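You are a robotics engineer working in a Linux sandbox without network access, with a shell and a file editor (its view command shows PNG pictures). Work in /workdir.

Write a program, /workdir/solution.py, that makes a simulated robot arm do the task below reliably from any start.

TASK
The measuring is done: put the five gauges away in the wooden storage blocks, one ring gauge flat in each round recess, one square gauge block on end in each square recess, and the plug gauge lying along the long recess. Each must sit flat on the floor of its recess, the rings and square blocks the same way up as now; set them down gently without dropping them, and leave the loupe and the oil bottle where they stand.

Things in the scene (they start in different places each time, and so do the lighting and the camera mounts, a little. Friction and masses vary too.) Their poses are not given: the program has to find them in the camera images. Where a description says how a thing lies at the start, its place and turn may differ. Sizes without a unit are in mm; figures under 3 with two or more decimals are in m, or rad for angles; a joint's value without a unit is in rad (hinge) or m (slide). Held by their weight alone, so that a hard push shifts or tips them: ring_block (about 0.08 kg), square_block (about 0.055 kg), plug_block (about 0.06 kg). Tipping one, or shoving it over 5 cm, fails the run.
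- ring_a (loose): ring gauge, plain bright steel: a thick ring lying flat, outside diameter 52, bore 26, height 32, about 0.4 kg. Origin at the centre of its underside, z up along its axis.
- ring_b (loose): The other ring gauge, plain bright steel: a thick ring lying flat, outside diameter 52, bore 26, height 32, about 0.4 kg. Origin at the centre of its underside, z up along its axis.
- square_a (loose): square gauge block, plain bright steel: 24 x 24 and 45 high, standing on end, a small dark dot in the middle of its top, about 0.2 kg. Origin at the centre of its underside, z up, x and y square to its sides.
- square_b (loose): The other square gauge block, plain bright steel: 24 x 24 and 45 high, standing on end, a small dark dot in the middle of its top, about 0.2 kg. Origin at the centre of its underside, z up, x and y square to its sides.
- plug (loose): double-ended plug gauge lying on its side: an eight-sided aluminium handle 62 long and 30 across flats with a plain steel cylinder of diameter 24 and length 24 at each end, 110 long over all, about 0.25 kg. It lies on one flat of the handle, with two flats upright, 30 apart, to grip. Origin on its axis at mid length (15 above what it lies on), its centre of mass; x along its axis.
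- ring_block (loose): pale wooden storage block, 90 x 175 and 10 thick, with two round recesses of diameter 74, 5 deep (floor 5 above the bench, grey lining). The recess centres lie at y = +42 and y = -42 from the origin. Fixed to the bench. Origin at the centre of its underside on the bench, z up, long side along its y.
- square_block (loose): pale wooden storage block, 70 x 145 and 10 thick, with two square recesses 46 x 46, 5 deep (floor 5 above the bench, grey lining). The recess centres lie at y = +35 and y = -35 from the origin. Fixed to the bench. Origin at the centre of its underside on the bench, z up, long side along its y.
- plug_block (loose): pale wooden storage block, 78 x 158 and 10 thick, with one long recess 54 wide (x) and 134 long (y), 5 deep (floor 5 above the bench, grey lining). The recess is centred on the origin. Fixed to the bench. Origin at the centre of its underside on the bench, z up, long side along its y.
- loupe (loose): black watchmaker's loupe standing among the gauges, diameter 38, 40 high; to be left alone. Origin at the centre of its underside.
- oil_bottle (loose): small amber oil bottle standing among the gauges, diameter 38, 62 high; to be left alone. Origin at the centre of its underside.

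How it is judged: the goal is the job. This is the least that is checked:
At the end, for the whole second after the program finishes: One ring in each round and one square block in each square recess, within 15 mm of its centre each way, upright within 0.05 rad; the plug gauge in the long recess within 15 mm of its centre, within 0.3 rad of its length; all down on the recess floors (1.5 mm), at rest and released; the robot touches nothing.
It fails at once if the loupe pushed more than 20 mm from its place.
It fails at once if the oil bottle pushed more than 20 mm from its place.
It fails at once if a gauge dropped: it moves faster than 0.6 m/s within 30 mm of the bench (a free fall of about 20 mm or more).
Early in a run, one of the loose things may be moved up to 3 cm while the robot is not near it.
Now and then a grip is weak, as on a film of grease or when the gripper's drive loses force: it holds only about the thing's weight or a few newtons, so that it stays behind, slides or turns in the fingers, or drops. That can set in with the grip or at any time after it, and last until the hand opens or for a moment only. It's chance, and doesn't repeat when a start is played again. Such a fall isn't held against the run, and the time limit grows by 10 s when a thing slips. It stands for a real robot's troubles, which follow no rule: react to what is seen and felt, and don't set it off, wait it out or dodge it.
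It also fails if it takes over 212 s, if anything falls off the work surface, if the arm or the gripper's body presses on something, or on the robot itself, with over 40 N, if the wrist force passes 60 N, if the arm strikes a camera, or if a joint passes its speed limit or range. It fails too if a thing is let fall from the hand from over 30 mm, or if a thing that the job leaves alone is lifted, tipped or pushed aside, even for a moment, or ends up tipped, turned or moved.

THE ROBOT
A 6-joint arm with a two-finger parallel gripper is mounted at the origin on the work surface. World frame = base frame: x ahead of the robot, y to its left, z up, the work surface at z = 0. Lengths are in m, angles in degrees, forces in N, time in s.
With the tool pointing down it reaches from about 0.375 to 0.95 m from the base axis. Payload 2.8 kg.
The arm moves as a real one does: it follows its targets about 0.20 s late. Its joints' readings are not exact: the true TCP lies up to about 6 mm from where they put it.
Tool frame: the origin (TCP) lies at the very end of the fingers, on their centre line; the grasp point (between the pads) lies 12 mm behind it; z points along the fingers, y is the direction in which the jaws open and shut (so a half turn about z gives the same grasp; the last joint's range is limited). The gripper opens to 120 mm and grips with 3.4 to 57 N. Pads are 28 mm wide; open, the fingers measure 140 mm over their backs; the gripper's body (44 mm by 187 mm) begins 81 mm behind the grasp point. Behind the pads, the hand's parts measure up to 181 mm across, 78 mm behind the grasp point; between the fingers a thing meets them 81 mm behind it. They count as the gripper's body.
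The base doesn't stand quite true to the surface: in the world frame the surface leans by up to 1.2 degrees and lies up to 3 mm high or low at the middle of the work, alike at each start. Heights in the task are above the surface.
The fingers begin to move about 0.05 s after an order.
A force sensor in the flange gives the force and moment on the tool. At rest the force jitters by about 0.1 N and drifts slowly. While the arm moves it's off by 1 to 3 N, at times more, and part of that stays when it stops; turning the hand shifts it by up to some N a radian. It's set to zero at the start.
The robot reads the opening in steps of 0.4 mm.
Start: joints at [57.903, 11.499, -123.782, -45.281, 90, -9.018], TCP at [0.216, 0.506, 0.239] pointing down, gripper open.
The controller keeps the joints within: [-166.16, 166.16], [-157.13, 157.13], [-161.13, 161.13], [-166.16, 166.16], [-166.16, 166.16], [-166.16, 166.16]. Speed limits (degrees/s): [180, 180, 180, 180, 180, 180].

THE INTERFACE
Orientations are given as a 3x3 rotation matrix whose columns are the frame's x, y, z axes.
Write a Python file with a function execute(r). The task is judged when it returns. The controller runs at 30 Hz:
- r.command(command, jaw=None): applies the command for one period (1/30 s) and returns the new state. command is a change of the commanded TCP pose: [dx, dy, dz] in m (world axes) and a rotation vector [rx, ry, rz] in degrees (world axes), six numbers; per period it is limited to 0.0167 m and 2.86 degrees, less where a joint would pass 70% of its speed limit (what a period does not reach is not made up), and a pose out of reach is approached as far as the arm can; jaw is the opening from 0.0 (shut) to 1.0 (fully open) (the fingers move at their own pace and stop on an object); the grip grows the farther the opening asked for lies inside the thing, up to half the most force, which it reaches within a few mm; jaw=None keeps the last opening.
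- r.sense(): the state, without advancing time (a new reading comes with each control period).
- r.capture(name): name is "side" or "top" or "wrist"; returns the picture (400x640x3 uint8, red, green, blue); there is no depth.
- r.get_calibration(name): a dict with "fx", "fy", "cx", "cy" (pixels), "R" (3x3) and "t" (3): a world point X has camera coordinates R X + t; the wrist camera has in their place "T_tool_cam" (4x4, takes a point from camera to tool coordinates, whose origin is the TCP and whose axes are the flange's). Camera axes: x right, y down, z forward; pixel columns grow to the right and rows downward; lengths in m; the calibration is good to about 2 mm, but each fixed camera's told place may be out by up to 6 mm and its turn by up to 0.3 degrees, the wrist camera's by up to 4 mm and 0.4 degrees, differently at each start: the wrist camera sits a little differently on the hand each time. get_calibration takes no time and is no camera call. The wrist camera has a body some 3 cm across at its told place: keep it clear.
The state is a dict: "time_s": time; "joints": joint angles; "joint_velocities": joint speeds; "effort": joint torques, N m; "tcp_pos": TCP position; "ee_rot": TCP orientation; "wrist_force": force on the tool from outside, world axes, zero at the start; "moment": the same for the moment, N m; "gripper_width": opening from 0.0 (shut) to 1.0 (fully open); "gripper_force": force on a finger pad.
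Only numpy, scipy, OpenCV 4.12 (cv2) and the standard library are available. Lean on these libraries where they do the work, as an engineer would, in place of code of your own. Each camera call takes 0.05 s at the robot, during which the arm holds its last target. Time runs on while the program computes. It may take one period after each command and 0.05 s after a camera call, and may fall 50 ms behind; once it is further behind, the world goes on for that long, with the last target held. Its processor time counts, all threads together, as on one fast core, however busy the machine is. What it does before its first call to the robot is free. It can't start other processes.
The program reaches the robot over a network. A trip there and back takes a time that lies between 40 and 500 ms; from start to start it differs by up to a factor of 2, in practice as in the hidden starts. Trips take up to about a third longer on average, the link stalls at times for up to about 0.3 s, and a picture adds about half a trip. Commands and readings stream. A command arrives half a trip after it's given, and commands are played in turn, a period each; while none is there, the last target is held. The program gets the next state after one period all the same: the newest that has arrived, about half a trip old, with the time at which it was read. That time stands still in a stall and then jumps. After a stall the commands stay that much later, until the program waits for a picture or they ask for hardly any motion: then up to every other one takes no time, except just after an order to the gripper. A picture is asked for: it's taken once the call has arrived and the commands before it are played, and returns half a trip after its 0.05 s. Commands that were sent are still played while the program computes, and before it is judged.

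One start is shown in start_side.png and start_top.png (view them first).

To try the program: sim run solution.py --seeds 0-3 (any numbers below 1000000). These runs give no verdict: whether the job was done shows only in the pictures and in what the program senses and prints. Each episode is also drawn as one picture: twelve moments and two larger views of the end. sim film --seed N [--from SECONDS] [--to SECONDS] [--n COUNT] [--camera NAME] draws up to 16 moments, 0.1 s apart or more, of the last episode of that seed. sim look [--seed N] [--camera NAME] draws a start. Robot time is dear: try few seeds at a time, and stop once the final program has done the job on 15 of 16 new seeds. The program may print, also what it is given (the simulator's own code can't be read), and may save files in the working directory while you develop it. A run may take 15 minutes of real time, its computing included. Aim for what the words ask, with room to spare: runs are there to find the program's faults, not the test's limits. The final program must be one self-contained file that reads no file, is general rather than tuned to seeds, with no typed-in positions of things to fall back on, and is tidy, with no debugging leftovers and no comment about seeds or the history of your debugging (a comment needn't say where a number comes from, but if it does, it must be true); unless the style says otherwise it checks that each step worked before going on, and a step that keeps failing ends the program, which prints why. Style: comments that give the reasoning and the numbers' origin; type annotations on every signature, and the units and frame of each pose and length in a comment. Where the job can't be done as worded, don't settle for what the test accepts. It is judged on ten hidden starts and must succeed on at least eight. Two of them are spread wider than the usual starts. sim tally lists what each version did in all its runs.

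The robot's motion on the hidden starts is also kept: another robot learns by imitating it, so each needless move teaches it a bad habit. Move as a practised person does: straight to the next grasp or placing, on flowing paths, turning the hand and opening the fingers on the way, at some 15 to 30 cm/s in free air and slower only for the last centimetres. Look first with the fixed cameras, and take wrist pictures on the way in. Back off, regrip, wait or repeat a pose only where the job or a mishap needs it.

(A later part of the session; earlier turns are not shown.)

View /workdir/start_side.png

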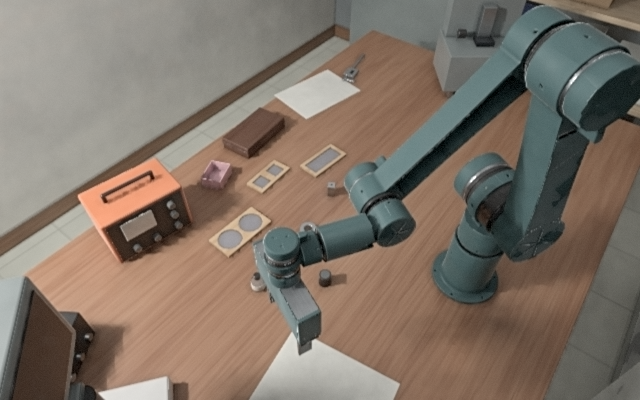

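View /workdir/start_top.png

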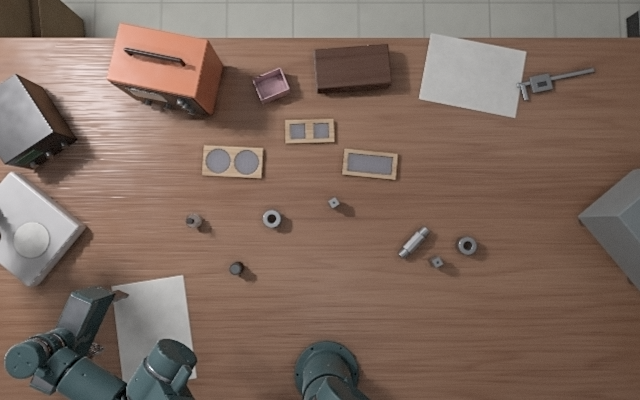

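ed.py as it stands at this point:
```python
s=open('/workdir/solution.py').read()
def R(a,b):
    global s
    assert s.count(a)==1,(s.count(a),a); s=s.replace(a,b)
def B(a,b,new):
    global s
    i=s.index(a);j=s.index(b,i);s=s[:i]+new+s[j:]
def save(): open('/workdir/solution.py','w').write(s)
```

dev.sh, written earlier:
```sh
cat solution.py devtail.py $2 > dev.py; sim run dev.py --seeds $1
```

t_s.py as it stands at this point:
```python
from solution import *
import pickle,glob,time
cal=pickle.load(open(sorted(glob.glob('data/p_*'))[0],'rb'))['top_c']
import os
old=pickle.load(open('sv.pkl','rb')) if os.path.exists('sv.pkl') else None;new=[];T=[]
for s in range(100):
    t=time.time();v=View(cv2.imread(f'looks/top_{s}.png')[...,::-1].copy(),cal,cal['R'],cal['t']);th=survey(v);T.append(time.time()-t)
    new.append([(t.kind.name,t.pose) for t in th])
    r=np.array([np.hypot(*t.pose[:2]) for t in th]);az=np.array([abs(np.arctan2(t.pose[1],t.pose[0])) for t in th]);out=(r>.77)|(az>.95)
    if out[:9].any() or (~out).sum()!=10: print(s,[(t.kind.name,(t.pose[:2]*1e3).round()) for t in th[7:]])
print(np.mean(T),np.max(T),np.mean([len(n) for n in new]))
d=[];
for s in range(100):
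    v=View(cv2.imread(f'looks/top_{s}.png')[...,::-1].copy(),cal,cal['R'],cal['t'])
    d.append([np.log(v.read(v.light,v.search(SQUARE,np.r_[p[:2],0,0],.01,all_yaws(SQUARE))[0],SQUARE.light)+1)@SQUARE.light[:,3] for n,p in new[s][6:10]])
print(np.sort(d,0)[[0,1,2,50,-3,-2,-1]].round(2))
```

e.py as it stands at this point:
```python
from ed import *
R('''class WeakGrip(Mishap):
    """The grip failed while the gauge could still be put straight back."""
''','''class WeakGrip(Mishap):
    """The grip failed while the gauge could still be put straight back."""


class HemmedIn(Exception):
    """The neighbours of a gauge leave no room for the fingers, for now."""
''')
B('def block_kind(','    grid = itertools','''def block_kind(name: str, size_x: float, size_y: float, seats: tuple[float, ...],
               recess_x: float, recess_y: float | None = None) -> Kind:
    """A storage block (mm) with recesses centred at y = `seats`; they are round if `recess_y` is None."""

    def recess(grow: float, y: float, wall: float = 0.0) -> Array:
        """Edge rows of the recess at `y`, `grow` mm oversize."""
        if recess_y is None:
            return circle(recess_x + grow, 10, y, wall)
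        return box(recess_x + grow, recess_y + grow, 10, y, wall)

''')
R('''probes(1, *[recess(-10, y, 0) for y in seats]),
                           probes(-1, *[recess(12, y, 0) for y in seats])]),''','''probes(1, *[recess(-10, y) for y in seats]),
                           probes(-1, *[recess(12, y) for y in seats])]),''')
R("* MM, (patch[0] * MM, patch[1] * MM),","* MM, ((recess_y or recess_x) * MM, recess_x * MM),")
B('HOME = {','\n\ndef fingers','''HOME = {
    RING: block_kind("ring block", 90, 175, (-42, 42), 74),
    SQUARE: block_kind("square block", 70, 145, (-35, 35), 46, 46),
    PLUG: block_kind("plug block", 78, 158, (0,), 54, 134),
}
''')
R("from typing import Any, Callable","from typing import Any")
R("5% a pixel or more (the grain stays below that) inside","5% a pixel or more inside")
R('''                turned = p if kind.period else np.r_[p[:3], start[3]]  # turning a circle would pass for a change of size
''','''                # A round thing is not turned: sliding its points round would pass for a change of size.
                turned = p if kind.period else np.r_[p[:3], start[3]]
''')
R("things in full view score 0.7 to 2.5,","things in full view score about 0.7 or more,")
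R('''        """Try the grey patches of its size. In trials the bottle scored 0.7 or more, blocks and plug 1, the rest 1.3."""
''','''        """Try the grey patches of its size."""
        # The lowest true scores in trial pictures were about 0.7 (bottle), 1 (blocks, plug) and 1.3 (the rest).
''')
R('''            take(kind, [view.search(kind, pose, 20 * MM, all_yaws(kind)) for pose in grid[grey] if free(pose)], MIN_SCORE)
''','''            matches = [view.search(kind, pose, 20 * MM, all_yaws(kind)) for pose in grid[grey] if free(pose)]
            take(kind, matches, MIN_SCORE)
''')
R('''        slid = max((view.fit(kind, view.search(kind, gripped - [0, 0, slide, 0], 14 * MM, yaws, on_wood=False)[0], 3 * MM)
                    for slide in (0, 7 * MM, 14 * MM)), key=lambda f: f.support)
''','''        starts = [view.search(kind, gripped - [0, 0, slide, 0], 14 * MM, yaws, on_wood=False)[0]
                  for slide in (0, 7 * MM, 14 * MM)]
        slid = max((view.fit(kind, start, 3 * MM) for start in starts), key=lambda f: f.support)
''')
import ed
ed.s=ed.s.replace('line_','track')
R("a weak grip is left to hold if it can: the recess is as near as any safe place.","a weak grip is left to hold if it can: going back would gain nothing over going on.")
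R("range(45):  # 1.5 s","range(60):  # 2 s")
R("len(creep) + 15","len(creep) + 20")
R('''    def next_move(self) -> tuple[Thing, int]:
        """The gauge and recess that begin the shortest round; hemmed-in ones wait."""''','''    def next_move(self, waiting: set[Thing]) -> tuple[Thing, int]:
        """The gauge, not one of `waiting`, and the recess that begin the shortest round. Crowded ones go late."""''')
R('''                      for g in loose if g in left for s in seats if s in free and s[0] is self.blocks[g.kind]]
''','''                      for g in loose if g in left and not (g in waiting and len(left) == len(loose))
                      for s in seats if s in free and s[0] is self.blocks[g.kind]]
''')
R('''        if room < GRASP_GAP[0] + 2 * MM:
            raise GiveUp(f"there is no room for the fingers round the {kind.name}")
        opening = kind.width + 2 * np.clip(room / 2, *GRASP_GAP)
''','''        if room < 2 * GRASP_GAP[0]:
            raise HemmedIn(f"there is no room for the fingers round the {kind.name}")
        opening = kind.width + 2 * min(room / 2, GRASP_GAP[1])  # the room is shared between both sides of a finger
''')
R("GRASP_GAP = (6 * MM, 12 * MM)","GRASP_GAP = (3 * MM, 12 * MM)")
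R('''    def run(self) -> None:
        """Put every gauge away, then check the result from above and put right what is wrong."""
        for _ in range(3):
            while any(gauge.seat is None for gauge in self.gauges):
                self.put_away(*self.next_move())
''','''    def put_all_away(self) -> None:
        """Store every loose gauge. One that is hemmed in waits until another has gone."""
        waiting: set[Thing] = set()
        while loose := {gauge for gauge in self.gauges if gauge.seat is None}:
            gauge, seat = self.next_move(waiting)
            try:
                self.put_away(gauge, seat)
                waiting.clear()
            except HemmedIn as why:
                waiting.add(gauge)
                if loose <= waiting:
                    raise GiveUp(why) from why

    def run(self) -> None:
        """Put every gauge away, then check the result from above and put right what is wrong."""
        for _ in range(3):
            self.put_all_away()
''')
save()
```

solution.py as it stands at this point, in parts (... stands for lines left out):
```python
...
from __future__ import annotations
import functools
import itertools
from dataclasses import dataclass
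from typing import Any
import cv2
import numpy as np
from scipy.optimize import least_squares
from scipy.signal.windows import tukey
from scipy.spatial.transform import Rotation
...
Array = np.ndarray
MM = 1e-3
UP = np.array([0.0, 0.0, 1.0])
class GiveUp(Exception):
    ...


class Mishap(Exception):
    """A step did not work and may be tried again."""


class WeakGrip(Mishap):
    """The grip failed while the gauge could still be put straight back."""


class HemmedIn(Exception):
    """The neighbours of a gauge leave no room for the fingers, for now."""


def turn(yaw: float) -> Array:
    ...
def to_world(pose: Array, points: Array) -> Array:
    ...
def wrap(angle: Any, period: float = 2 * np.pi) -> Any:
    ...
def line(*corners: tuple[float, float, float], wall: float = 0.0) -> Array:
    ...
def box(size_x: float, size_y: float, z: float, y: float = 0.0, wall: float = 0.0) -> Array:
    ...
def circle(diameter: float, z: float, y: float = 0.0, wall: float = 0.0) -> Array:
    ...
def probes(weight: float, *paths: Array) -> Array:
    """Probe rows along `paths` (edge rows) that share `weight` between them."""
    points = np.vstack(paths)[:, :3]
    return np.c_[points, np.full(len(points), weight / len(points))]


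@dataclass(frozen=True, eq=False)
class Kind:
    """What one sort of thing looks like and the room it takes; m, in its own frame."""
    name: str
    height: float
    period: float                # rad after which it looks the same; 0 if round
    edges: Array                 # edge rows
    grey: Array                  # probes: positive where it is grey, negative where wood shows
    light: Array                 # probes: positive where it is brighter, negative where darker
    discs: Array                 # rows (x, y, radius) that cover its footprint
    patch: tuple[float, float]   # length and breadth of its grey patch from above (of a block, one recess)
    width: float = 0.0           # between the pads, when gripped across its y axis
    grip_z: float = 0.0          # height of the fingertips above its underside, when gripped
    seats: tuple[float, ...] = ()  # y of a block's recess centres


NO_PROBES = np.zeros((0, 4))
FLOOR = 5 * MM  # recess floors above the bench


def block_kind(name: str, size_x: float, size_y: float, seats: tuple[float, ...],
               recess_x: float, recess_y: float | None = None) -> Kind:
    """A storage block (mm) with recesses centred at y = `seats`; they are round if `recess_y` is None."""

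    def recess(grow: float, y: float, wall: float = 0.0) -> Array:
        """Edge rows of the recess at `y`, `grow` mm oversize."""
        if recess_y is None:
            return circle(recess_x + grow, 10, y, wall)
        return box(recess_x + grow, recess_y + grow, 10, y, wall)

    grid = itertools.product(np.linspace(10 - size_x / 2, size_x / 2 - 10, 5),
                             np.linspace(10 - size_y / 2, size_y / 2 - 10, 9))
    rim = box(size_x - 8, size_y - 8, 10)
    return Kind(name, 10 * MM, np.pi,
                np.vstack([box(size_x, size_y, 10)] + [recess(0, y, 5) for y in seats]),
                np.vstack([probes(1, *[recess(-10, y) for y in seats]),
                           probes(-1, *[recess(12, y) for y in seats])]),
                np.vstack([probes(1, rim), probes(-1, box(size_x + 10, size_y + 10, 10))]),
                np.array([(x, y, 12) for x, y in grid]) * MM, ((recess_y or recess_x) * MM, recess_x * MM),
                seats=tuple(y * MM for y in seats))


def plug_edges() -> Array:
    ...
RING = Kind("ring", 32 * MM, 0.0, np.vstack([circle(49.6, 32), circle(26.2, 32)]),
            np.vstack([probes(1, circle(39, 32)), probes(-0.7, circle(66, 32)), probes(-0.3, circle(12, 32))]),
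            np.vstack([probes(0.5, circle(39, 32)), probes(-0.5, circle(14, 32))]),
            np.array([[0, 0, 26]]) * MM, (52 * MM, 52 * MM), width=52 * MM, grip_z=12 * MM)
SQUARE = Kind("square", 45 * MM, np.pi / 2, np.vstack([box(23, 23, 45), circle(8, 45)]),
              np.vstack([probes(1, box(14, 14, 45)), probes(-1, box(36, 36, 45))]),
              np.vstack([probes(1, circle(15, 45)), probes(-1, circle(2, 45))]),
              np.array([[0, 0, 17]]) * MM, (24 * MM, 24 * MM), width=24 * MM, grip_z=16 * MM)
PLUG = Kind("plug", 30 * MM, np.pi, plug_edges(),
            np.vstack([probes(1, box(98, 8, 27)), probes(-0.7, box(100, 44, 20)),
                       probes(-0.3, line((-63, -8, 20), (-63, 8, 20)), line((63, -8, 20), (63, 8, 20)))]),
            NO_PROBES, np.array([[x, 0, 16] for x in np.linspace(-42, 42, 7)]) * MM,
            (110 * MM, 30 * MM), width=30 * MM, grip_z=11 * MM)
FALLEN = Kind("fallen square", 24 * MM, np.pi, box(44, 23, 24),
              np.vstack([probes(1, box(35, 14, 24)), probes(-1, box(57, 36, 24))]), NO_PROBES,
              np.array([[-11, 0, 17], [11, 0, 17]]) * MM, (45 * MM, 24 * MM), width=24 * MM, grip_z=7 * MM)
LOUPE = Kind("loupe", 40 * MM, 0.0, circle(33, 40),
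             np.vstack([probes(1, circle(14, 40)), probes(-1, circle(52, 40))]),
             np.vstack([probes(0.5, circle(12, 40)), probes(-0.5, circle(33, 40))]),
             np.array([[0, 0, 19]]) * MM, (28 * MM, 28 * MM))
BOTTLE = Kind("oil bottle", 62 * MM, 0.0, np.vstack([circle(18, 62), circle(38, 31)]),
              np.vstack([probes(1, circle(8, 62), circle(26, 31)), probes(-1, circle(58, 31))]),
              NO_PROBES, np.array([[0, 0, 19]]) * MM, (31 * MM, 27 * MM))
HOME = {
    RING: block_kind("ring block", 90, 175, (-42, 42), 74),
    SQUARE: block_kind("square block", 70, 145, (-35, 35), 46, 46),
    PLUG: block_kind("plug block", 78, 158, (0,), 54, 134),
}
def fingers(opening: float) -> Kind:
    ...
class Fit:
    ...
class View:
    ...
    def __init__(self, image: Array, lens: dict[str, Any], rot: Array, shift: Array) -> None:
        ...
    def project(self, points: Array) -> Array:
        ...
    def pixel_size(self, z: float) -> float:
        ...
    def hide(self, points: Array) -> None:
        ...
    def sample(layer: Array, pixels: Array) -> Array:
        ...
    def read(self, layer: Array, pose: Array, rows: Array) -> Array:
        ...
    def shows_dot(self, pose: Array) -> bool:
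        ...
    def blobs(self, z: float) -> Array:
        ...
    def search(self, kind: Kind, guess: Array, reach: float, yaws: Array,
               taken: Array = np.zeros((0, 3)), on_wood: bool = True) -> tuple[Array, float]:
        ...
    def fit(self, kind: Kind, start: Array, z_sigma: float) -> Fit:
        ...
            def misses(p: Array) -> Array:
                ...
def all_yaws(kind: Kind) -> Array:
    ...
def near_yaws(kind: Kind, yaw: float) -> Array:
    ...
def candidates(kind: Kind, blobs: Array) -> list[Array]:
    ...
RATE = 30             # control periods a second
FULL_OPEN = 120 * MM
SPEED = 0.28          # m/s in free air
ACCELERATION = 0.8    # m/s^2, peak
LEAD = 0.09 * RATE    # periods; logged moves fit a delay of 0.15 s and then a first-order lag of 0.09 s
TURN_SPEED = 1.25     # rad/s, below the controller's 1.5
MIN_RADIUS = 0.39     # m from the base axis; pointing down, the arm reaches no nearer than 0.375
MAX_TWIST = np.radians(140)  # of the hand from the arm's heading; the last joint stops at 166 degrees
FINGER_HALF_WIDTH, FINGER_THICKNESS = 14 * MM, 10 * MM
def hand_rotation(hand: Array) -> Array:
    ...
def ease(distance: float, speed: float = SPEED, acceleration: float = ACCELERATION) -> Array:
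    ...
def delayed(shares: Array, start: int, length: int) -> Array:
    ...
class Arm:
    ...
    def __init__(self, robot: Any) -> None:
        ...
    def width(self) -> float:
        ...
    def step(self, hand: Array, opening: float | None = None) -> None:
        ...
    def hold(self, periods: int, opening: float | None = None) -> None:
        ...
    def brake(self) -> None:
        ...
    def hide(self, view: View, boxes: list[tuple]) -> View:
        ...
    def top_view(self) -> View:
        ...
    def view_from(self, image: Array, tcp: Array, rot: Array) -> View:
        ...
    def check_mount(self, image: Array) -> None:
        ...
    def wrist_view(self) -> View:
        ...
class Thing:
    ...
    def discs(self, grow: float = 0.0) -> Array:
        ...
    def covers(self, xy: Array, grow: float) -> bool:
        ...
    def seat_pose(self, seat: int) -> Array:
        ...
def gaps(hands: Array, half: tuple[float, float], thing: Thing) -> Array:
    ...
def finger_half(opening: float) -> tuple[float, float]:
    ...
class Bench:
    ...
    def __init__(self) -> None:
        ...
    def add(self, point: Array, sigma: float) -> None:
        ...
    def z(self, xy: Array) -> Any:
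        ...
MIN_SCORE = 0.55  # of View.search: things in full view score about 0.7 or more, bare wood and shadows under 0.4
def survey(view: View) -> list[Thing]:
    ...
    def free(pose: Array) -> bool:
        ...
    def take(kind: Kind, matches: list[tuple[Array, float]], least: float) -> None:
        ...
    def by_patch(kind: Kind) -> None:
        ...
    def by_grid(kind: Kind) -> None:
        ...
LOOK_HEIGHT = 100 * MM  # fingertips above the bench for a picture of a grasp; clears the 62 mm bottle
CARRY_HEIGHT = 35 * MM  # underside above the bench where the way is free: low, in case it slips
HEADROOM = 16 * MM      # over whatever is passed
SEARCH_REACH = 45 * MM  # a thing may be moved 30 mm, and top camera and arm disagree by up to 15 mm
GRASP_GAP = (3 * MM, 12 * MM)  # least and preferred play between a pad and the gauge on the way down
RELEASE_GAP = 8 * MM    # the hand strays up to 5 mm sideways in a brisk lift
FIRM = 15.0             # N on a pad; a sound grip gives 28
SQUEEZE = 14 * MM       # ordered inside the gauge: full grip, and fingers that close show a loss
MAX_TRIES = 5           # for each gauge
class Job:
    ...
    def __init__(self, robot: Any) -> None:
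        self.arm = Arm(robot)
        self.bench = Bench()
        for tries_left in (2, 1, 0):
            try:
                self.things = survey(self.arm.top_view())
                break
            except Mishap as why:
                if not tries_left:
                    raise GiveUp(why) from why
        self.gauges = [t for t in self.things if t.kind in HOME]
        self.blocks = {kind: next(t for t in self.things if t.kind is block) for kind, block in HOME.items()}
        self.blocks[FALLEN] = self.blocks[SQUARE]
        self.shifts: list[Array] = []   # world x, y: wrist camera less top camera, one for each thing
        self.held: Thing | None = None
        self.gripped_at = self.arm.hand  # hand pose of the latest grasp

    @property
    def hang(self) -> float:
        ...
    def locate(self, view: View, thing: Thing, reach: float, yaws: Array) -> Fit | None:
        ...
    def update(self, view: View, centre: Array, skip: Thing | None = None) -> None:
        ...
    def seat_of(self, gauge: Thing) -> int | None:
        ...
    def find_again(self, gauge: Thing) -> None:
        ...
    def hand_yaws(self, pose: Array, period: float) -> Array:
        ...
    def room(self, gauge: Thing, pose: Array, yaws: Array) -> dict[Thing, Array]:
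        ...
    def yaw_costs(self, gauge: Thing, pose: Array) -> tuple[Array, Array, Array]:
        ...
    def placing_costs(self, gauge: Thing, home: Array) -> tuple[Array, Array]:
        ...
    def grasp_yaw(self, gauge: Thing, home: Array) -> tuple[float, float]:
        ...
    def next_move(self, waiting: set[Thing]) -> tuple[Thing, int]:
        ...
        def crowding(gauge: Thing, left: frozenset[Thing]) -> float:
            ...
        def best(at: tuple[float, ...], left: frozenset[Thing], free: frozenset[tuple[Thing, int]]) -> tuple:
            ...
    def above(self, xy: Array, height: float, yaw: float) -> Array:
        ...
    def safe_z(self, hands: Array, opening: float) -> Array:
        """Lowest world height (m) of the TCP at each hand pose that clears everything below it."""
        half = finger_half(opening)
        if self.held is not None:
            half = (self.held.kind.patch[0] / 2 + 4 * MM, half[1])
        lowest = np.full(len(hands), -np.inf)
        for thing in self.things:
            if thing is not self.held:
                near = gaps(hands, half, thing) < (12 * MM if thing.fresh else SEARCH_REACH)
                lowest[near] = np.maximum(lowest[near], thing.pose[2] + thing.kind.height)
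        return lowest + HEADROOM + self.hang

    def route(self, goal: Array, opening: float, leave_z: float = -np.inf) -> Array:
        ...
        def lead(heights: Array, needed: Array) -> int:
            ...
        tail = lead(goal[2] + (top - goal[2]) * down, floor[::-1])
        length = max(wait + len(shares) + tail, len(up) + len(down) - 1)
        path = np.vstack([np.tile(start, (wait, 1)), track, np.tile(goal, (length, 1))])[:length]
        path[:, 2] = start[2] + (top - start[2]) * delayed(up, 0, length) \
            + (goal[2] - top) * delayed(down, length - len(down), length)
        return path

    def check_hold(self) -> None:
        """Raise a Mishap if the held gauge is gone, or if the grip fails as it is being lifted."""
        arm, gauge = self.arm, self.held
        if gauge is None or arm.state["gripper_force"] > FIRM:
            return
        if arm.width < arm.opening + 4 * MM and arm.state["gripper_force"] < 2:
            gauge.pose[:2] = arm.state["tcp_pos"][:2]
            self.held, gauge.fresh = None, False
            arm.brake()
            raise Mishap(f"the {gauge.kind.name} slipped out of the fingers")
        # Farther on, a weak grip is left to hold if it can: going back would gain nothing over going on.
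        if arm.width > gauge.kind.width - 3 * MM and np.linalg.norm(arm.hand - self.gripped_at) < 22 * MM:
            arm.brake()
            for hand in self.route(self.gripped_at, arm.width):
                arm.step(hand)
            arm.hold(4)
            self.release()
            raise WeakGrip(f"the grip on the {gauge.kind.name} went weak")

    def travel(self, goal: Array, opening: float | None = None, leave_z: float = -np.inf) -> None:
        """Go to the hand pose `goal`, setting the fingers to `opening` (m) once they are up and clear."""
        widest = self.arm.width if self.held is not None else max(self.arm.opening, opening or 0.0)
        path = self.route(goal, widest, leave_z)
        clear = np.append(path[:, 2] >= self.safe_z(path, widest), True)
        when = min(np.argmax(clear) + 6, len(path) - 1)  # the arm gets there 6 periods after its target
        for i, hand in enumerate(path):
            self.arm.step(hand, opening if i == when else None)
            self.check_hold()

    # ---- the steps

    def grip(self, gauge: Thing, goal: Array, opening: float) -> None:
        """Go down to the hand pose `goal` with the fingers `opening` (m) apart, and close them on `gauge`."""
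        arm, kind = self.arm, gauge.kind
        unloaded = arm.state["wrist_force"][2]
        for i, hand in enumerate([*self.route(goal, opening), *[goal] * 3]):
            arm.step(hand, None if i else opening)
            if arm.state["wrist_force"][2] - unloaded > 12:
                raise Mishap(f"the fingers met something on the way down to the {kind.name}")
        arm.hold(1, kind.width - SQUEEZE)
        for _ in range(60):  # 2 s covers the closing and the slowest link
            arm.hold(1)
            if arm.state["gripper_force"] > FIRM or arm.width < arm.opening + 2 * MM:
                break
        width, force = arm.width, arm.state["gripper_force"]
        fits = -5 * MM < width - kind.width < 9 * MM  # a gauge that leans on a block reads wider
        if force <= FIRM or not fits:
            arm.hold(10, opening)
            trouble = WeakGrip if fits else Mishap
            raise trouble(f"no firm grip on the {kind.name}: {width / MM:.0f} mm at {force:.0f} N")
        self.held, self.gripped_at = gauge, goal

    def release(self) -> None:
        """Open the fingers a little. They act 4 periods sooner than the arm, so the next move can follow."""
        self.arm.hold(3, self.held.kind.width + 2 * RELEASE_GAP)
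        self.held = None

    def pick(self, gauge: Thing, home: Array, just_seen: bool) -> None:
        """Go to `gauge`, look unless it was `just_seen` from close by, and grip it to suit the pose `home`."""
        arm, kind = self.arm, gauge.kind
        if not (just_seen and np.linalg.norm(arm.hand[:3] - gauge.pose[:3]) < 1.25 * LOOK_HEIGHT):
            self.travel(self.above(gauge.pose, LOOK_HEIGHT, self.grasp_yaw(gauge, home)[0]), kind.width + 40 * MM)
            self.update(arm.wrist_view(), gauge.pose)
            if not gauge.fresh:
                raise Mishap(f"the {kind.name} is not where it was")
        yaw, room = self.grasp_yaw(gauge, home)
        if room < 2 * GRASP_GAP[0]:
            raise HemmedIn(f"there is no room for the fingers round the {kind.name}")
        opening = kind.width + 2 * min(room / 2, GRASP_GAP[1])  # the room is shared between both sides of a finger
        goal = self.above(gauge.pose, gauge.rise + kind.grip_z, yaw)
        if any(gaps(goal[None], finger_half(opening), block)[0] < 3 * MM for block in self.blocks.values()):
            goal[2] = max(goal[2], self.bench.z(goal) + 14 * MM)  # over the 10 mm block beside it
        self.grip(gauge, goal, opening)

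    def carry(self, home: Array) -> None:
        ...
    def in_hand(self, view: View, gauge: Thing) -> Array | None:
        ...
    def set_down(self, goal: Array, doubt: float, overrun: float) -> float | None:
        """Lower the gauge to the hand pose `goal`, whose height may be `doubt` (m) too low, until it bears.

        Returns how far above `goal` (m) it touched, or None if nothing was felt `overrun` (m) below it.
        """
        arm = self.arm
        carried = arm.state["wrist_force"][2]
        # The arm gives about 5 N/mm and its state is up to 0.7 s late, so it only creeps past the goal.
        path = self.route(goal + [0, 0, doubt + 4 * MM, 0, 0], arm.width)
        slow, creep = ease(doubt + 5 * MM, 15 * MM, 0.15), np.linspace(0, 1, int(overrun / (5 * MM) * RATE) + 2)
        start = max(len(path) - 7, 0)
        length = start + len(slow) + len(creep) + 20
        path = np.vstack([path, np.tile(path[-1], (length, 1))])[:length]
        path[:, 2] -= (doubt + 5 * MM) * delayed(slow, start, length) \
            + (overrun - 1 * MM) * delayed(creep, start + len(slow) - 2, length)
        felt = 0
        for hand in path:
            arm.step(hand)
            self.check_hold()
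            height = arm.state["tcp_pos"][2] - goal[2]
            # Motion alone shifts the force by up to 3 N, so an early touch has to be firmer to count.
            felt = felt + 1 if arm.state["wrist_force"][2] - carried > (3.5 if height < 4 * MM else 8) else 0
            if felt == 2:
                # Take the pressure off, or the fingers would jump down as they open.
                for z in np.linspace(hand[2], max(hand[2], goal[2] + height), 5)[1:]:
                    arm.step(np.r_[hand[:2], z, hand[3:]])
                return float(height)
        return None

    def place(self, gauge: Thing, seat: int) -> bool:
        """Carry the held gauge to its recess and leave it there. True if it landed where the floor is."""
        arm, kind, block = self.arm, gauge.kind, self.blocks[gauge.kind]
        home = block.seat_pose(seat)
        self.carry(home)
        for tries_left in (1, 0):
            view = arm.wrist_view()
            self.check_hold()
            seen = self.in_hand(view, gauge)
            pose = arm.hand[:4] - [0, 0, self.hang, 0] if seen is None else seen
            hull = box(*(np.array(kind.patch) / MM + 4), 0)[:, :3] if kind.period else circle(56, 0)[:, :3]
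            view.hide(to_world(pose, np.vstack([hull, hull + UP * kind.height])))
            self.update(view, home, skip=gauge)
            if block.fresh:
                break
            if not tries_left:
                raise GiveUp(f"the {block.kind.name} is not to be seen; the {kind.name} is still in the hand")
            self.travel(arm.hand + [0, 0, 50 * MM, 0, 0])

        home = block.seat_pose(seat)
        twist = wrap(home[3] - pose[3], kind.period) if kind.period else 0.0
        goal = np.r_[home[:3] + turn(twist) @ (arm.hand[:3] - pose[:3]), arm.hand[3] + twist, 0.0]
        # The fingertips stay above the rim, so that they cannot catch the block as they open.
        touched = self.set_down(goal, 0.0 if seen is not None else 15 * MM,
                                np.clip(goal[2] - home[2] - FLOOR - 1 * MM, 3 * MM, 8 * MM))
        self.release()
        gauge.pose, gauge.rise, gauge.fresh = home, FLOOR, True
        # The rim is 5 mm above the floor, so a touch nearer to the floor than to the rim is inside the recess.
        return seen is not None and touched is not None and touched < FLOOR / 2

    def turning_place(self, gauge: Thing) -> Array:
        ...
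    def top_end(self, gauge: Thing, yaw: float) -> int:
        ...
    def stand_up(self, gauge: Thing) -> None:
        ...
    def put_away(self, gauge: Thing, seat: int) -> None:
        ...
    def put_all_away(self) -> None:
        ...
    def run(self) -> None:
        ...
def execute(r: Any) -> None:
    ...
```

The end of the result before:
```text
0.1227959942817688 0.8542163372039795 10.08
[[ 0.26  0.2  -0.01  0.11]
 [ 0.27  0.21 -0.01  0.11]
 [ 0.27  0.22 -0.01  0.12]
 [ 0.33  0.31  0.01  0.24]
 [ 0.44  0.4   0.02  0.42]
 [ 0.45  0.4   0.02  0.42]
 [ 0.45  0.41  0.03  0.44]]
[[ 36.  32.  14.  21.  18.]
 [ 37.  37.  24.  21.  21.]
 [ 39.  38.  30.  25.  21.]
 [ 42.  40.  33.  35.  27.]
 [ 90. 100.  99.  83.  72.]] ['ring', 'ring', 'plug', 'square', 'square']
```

```bash
cd /workdir && sed 's/from solution/from sol_v13/' t_s.py > t_s13.py && python3 t_s13.py | head -1; python3 t_s.py | head -1
```

```text
0.08991844177246094 0.10181522369384766 10.08
0.11868139028549195 0.8083763122558594 10.08
```

```bash
cd /workdir && cat > e.py <<'EOF'
from ed import *
R("((recess_y or recess_x) * MM, recess_x * MM),","(patch[0] * MM, patch[1] * MM),")
R('''    rim = box(size_x - 8''','''    patch = (recess_x - 4,) * 2 if recess_y is None else (recess_y, recess_x)  # a round one looks a little smaller
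    rim = box(size_x - 8''')
save()
EOF
python3 e.py; python3 t_s.py | head -2; awk 'length>120{print FILENAME": "FNR}' solution.py; python3 - <<'EOF'
import ast
t=ast.parse(open('/workdir/solution.py').read())
for n in ast.walk(t):
    if isinstance(n,ast.FunctionDef):
        if n.returns is None or any(a.annotation is None and a.arg!='self' for a in n.args.args): print('ann',n.name)
    if isinstance(n,ast.Lambda): print('lambda',n.lineno)
EOF
sim run solution.py --seeds 100-103
```

```text
0.09110362291336059 0.10473060607910156 10.08
[[ 0.26  0.2  -0.01  0.11]
lambda 604
lambda 968
lambda 819
lambda 750
seed 100: stopped at 14.26 s: the force at the wrist passed 60 N (14.26 s, 0.15 s of it while the program computed)
  peaks (forces smoothed over 0.04 s; joint_speed as a share of its limit): {'wrist_N': 62.89, 'joint_speed': 0.21}
seed 101: ran (43.53 s, 0.57 s of it while the program computed)
  peaks (forces smoothed over 0.04 s; joint_speed as a share of its limit): {'wrist_N': 28.33, 'joint_speed': 0.49}
  printed:
    22.1 s: the square did not land as expected
    All five gauges are put away.
seed 102: ran (45.49 s, 0.32 s of it while the program computed)
  peaks (forces smoothed over 0.04 s; joint_speed as a share of its limit): {'wrist_N': 10.31, 'joint_speed': 0.34}
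  printed:
    All five gauges are put away.
seed 103: ran (45.43 s, 0.32 s of it while the program computed)
  peaks (forces smoothed over 0.04 s; joint_speed as a share of its limit): {'wrist_N': 8.54, 'joint_speed': 0.36}
  printed:
    All five gauges are put away.
seed 100 drawn, picture: /workdir/pics/film_40_100.png
seed 101 drawn, picture: /workdir/pics/film_40_101.png
seed 102 drawn, picture: /workdir/pics/film_40_102.png
seed 103 drawn, picture: /workdir/pics/film_40_103.png
4 run
```

View /workdir/pics/film_40_100.png

```bash
cd /workdir && sim film --seed 100 --from 11.3 --to 14.3 --n 12 --camera wrist; sim film --seed 100 --from 11.3 --to 14.3 --n 12 --camera side
```

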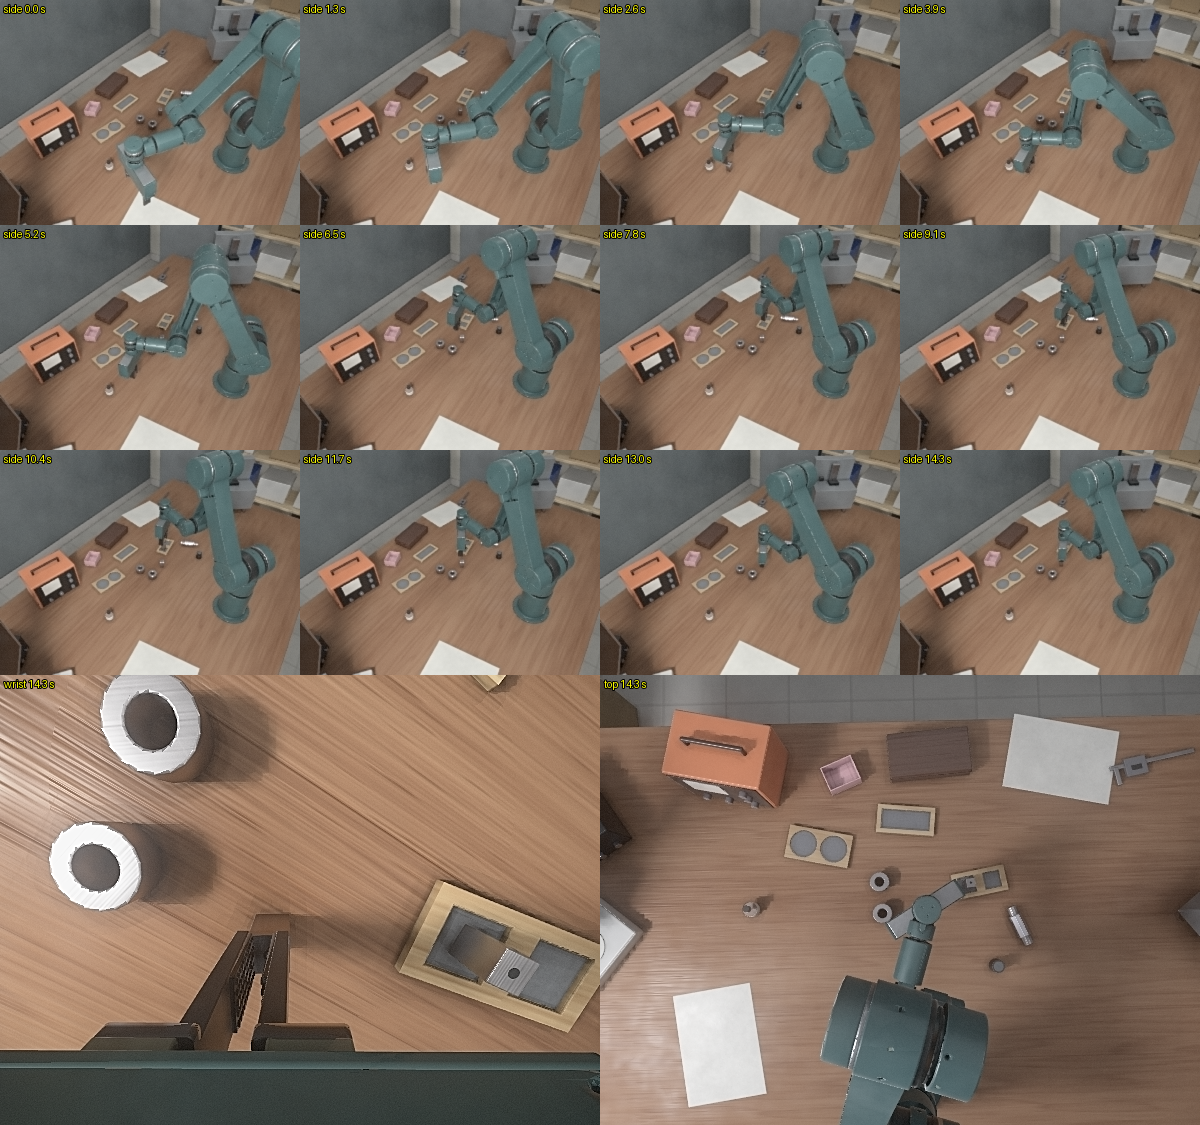

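```text
picture: /workdir/pics/part_1_100.png
picture: /workdir/pics/part_2_100.png
```

View /workdir/pics/part_1_100.png

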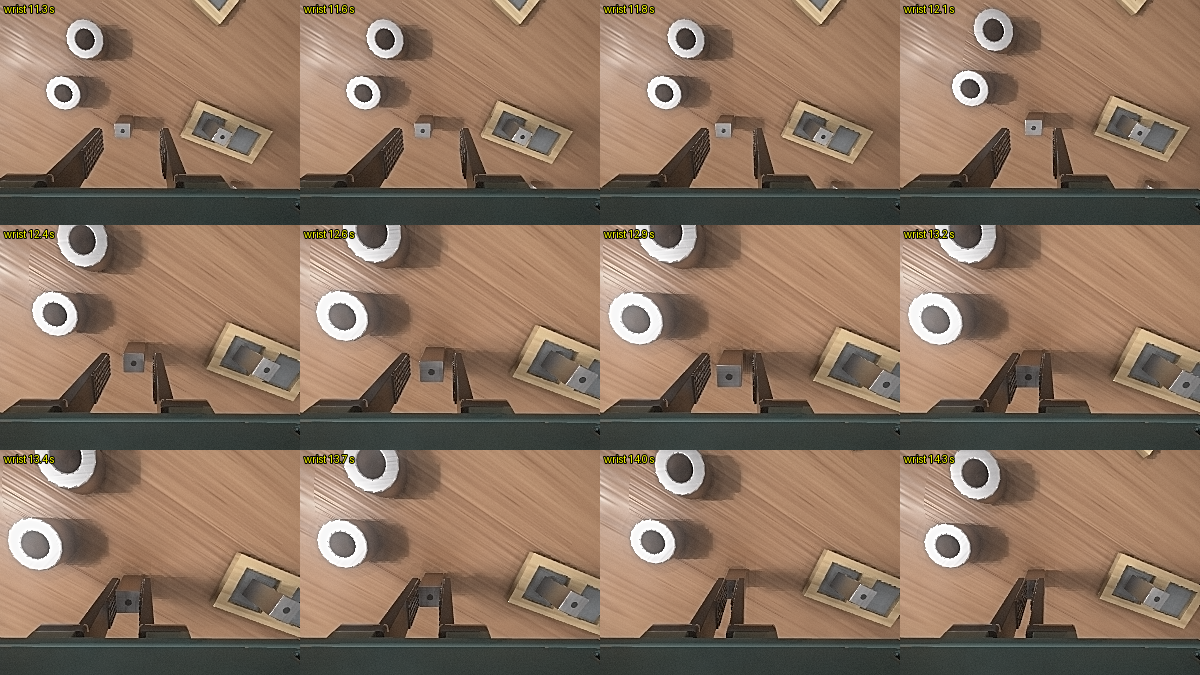

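```bash
cd /workdir && sim film --seed 101 --from 16 --to 23.5 --n 16 --camera wrist; cat hook_drop.py; python3 - <<'EOF'
import pickle,glob,numpy as np,os
for f in sorted(glob.glob('rec/r*.pkl'),key=os.path.getmtime)[-16:]:
    log,pics=pickle.load(open(f,'rb'))
    c=np.cumsum([l[0][:3] for l in log],0); p=np.array([l[2]['tcp_pos'] for l in log]); p=p-p[0]
    e=[np.abs(c[:len(c)-k]-p[k:]).mean() for k in range(25)]
    F=np.array([l[2]['gripper_force'] for l in log]); W=np.array([l[2]['gripper_width']*120 for l in log]);T=np.array([l[2]['time_s'] for l in log])
    dips=[round(T[i],1) for i in range(1,len(F)-8) if F[i-1]>15>=F[i] and abs(W[i+8]-W[i-1])<3]
    print(f,'lag periods',np.argmin(e),'max stall',np.diff(T).max().round(2),dips)
EOF
```

View /workdir/pics/film_40_101.png

```text
picture: /workdir/pics/part_3_101.png

def hook(R):
    # development only: let each gauge of some kinds go once, part-way through its carry
    import random
    oc=R.command; st=dict(done=set(),n=0,j=None); og=Job.grip; rng=random.Random(int(time.time()*1000))
    def g(j,*a): og(j,*a); st['j']=j; st['d']=rng.uniform(.25,.95)
    Job.grip=g
    def command(c,jaw=None):
        j=st['j']
        if st['n']:
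            st['n']-=1
            if not st['n'] and jaw is None: jaw=j.arm.opening/FULL_OPEN
        elif j and j.held and j.held.kind.name in KINDS and j.held not in st['done']:
            a=np.linalg.norm(j.arm.hand[:2]-j.gripped_at[:2]); b=np.linalg.norm(j.arm.hand[:2]-j.blocks[j.held.kind].pose[:2])
            if a/(a+b)>st['d']*.9:
                st['done'].add(j.held); st['n']=5; jaw=(j.held.kind.width+.001)/FULL_OPEN; print('DROP',j.held.kind.name,j.arm.hand*1e3,'t%.1f'%j.arm.state['time_s'])
        return oc(c,jaw)
    R.command=command
KINDS=('square','ring','plug')
rec/r101465.pkl lag periods 12 max stall 0.85 []
rec/r101590.pkl lag periods 15 max stall 1.06 []
rec/r101632.pkl lag periods 15 max stall 1.0 []
rec/r104160.pkl lag periods 12 max stall 0.44 []
rec/r104887.pkl lag periods 15 max stall 0.91 []
rec/r130830.pkl lag periods 14 max stall 0.73 [np.float64(36.5)]
rec/r131370.pkl lag periods 14 max stall 0.65 [np.float64(5.3)]
rec/r148498.pkl lag periods 13 max stall 0.43 []
rec/r159690.pkl lag periods 13 max stall 1.06 []
rec/r172978.pkl lag periods 13 max stall 1.09 []
rec/r177651.pkl lag periods 13 max stall 0.53 []
rec/r177815.pkl lag periods 16 max stall 0.83 []
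rec/r178000.pkl lag periods 14 max stall 0.53 []
rec/r178206.pkl lag periods 14 max stall 0.89 []
rec/r181061.pkl lag periods 12 max stall 0.56 []
rec/r182013.pkl lag periods 12 max stall 0.48 [np.float64(20.1)]
```

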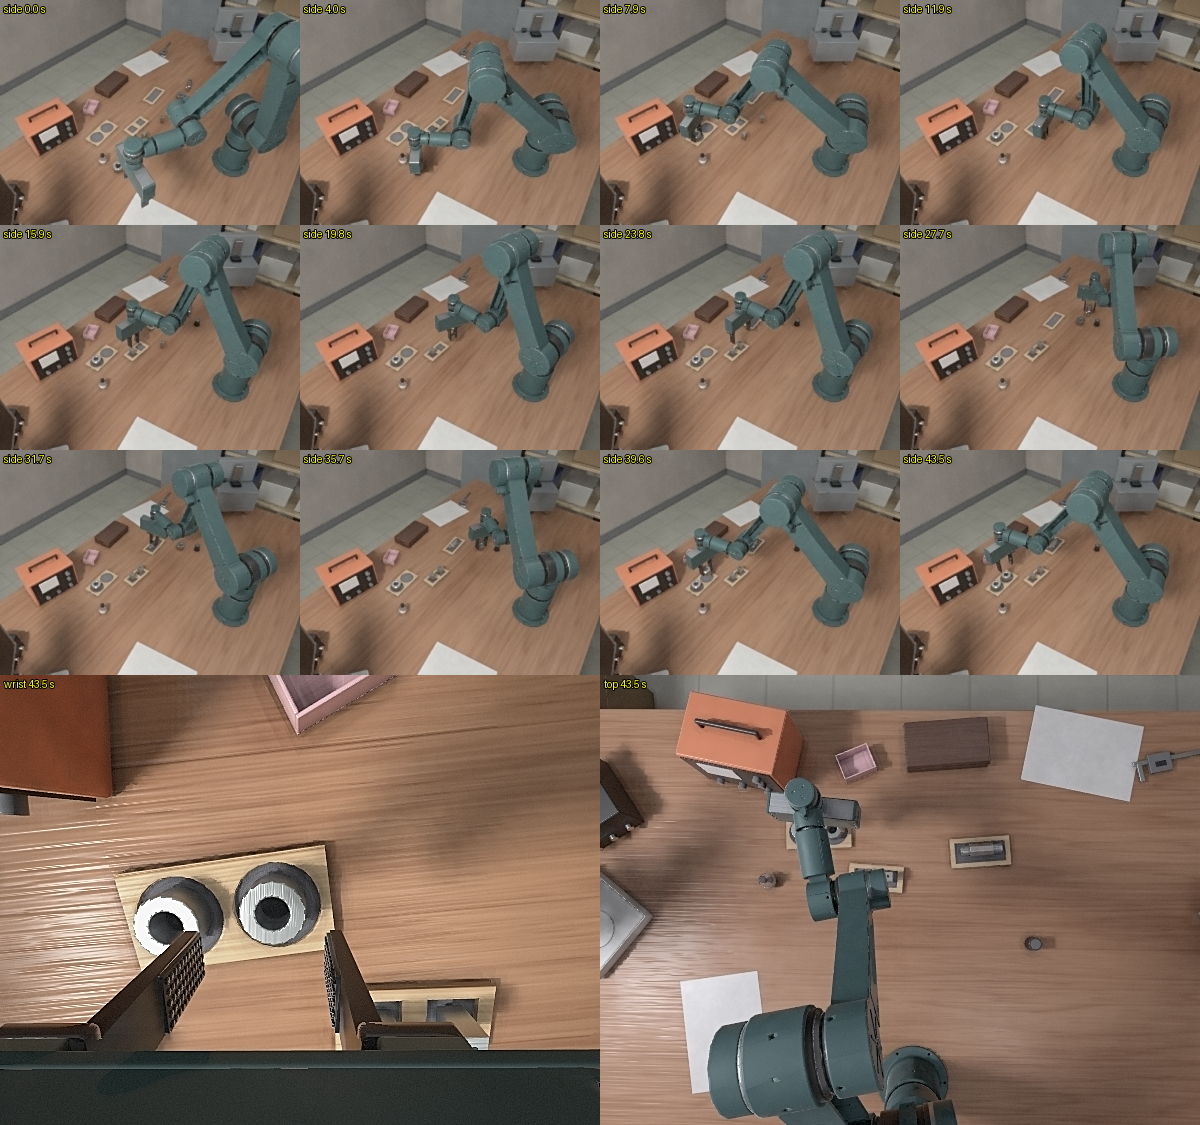

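View /workdir/pics/part_3_101.png

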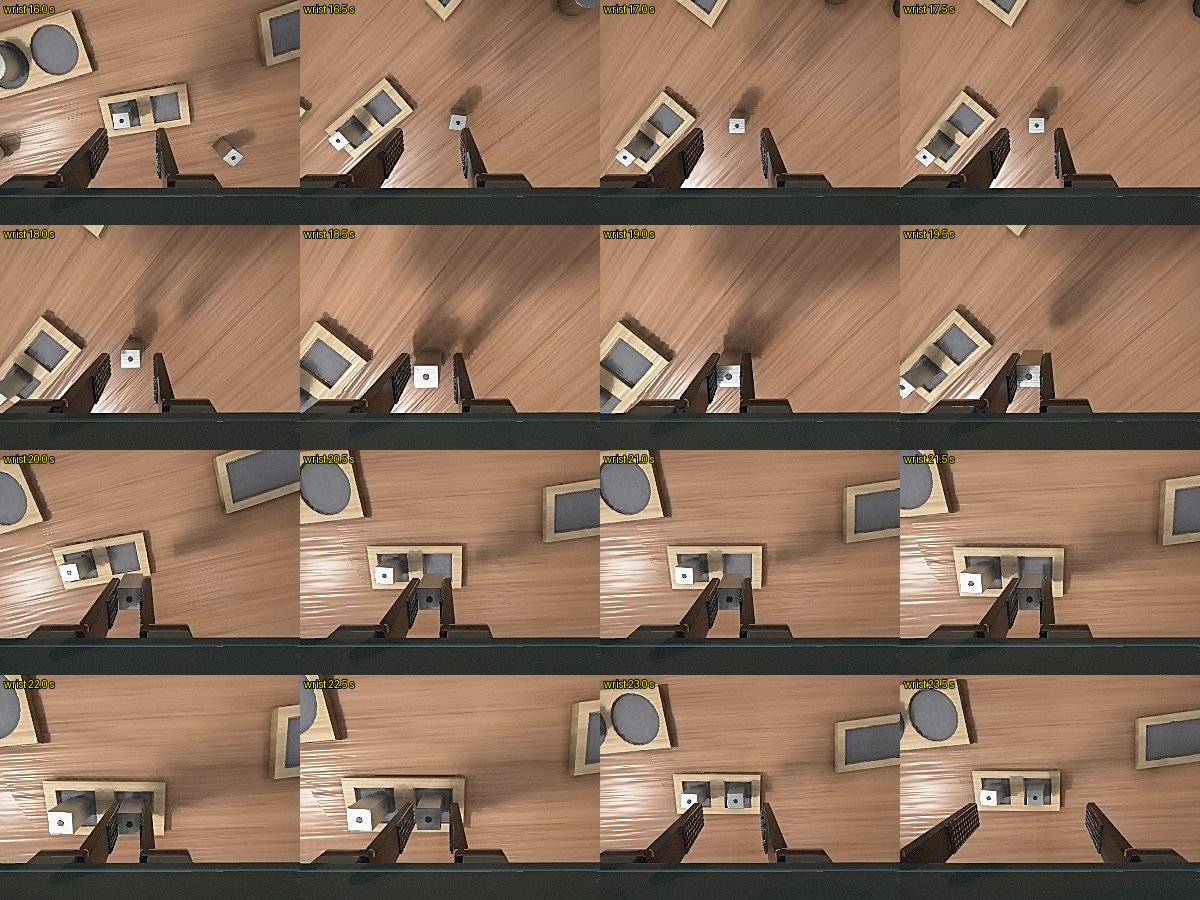

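```bash
cd /workdir && cat > e.py <<'EOF'
from ed import *
R('''    """The grip failed while the gauge could still be put straight back."""''','''    """The fingers closed on the gauge but not firmly; it has not moved."""''')
R('''    seats: tuple[float, ...] = ()  # y of a block's recess centres
''','''    seats: tuple[float, ...] = ()  # y of a block's recess centres

    @property
    def overlap(self) -> float:
        """How far (m) a gripped gauge can slide down before it leaves the pads."""
        return self.height - self.grip_z
''')
R('''        self.gripped_at = self.arm.hand  # hand pose of the latest grasp
''','''        self.gripped_at = self.arm.hand  # hand pose of the latest grasp
        self.weakened = False            # whether the pad force has dipped since then
''')
R('''                lowest[near] = np.maximum(lowest[near], thing.pose[2] + thing.kind.height)
''','''                # The bystanders must not be touched even by a gauge that has slid some way down.
                extra = 12 * MM if self.held is not None and thing.kind in (LOUPE, BOTTLE) else 0.0
                lowest[near] = np.maximum(lowest[near], thing.pose[2] + thing.kind.height + extra)
''')
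B('    def check_hold(self)','    def travel(','''    def check_hold(self) -> None:
        """Note a weak grip, and raise a Mishap if the held gauge is gone."""
        arm, gauge = self.arm, self.held
        if gauge is None or arm.state["gripper_force"] > FIRM:
            return
        self.weakened = True
        if arm.width < arm.opening + 4 * MM and arm.state["gripper_force"] < 2:
            gauge.pose[:2] = arm.state["tcp_pos"][:2]
            self.held, gauge.fresh = None, False
            arm.brake()
            raise Mishap(f"the {gauge.kind.name} slipped out of the fingers")

''')
R('''            self.arm.step(hand, opening if i == when else None)
            self.check_hold()
''','''            self.arm.step(hand, opening if i == when else None)
            self.check_hold()
            # Only while still rising is a weak grip put back; farther on, the recess is as good a place.
            if self.held is not None and self.weakened and np.abs(hand - self.gripped_at)[[0, 1, 3, 4]].max() < 0.02:
                self.put_back()
''')
R("self.held, self.gripped_at = gauge, goal\n","self.held, self.gripped_at, self.weakened = gauge, goal, False\n")
R('''    def pick(self, gauge''','''    def put_back(self) -> None:
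        """Lower a weakly held gauge to where it was gripped, let go, and raise a Mishap.

        It goes by feel: the gauge may have slid any part of the way out, or the fingers may have shut above it.
        """
        kind = self.held.kind
        self.arm.brake()
        self.arm.hold(15)  # until the state shows the hand at rest
        self.check_hold()
        self.set_down(self.gripped_at, kind.overlap, 2 * MM)
        self.release()
        raise Mishap(f"the grip on the {kind.name} went weak")

    def pick(self, gauge''')
R('''        # The arm gives about 5 N/mm and its state is up to 0.7 s late, so it only creeps past the goal.
''','''        doubt = float(np.clip(arm.hand[2] - goal[2] - 4 * MM, 0, doubt))
        # The arm gives about 5 N/mm and its state is about 0.5 s late, so it creeps wherever it may touch.
''')
R('''        slow, creep = ease(doubt + 5 * MM, 15 * MM, 0.15), np.linspace(0, 1, int(overrun / (5 * MM) * RATE) + 2)
''','''        slow = ease(doubt + 5 * MM, 8 * MM if doubt else 15 * MM, 0.15)
        creep = np.linspace(0, 1, int(overrun / (5 * MM) * RATE) + 2)
''')
R('''        # The fingertips stay above the rim, so that they cannot catch the block as they open.
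        touched = self.set_down(goal, 0.0 if seen is not None else 15 * MM,
''','''        # A gauge that has slid may slide on. The fingertips stay above the rim, or they would catch it as they open.
        slide = max(arm.hand[2] - self.hang - pose[2], 0.0)
        sure = seen is not None and not self.weakened and slide < 4 * MM
        touched = self.set_down(goal, 0.0 if sure else max(kind.overlap - slide, 0.0),
''')
save()
EOF
python3 e.py; awk 'length>120{print FILENAME": "FNR}' solution.py
cat > hook_weak.py <<'EOF'

def hook(R):
    # development only: imitate weak grips at the lift. mode 0: reads weak but holds; 1: stays behind; 2: slides part way, then holds
    oc=R.command; st=dict(done=set(),n=-1,j=None,k=0,mode=0); og=Job.grip
    def g(j,gauge,*a):
        og(j,gauge,*a); st['j']=j
        if gauge not in st['done']:
            st['done'].add(gauge); st['n']=0; st['mode']=[2,1,0,2,2][st['k']]; st['k']+=1; print('WEAK',gauge.kind.name,st['mode'])
    Job.grip=g
    def command(c,jaw=None):
        j=st['j']; n=st['n']
        if n>=0 and j.held:
            st['n']+=1
            if st['mode'] and n==0: jaw=(j.held.kind.width+.002)/FULL_OPEN
            if st['mode'] and n=={1:24,2:11}[st['mode']]: jaw=j.arm.opening/FULL_OPEN
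            s=oc(c,jaw)
            if st['mode']==0 and 8<n<30: s=dict(s,gripper_force=3.)
            return s
        st['n']=-1
        return oc(c,jaw)
    R.command=command
EOF
sh dev.sh 100 hook_weak.py; sh dev.sh 101
```

```text
seed 100: ran (71.75 s, 1.07 s of it while the program computed)
  peaks (forces smoothed over 0.04 s; joint_speed as a share of its limit): {'wrist_N': 25.1, 'joint_speed': 0.41}
  printed:
    WEAK square 2
    square [390.7 352.5   0.   13.4] w23.9 | touch 20.9 F17 t6.0
    6.2 s: the grip on the square went weak
    square [389.6 351.5  -0.1  13.2] w23.9 0.81/0.81/0.81/0.82 | inhand [-0.   0.5  0.1  1.6] sc0.85 sup0.81 | touch -1.2 F7 t14.4
    WEAK square 1
    19.7 s: the square slipped out of the fingers
    square [458.1 -50.   -2.5  31.5] w23.9 0.65/0.71/0.71/0.71 | inhand [1.2 0.3 0.  0.5] sc0.90 sup0.65 | touch -1.8 F8 t27.1
    WEAK plug 0
    plug   [ 415.5 -312.6   -3.7   24.6] w29.9 | touch -0.4 F10 t36.0
    36.1 s: the grip on the plug went weak
    plug   [ 417.3 -314.2   -3.9   24.3] w29.9 0.70/0.72/0.57/0.60 | inhand [ 0.3 -0.   0.2 -0. ] sc0.41 sup0.70 | touch -0.4 F7 t44.2
    WEAK ring 2
    49.9 s: the ring slipped out of the fingers
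    ring   [540.8  60.3  -2.7   0. ] w52.0 0.84/0.86/0.88/0.86 | inhand [ 1.8 -0.3  2.   0. ] sc0.77 sup0.84 | touch 1.6 F11 t56.1
    WEAK ring 2
    61.6 s: the ring slipped out of the fingers
    ring   [456.4  50.8  -1.5   0. ] w52.0 0.69/0.71/0.66/0.48 | inhand [2.1 0.1 1.4 0. ] sc0.91 sup0.69 | touch 0.7 F8 t68.6
    All five gauges are put away.
    plane [ -2.5 -10.4   0.4] shifts [(-20, 14)] [-1.5  6.4]
    rec/r223606.pkl
seed 100 drawn, picture: /workdir/pics/film_41_100.png
1 run
seed 101: ran (43.2 s, 0.5 s of it while the program computed)
  peaks (forces smoothed over 0.04 s; joint_speed as a share of its limit): {'wrist_N': 11.19, 'joint_speed': 0.54}
  printed:
    ring   [430.1 375.5  -2.    0. ] w52.0 0.86/0.84/0.86/0.40 | inhand [ 1.2 -0.4  2.7  0. ] sc0.62 sup0.86 | touch 0.9 F11 t7.7
    square [443.4 144.3  -1.9  11.6] w23.9 0.88/0.87/0.87/0.87 | inhand [1.5 0.7 0.1 1.5] sc1.05 sup0.88 | touch -1.4 F10 t15.1
    square [434.3 -16.5  -2.6  40.2] w23.9 0.88/0.80/0.87/0.88 | inhand [1.2 0.6 0.1 2. ] sc1.04 sup0.88 | touch -0.7 F10 t22.6
    plug   [ 467.1 -393.9   -4.   112.3] w29.9 0.73/0.73/0.70/0.51 | inhand [ 0.1 -0.6 -0.2  0.2] sc0.41 sup0.73 | touch 1.1 F11 t31.3
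    ring   [ 454.6 -261.8   -4.     0. ] w50.5 0.82/0.82/0.84/0.69 | inhand [ 1.8 -0.2  0.8  0. ] sc0.84 sup0.82 | touch 0.3 F7 t40.2
    All five gauges are put away.
    plane [ -3.7 -12.6   3.9] shifts [] [-4.1 -2. ]
    rec/r226237.pkl
seed 101 drawn, picture: /workdir/pics/film_42_101.png
1 run
```

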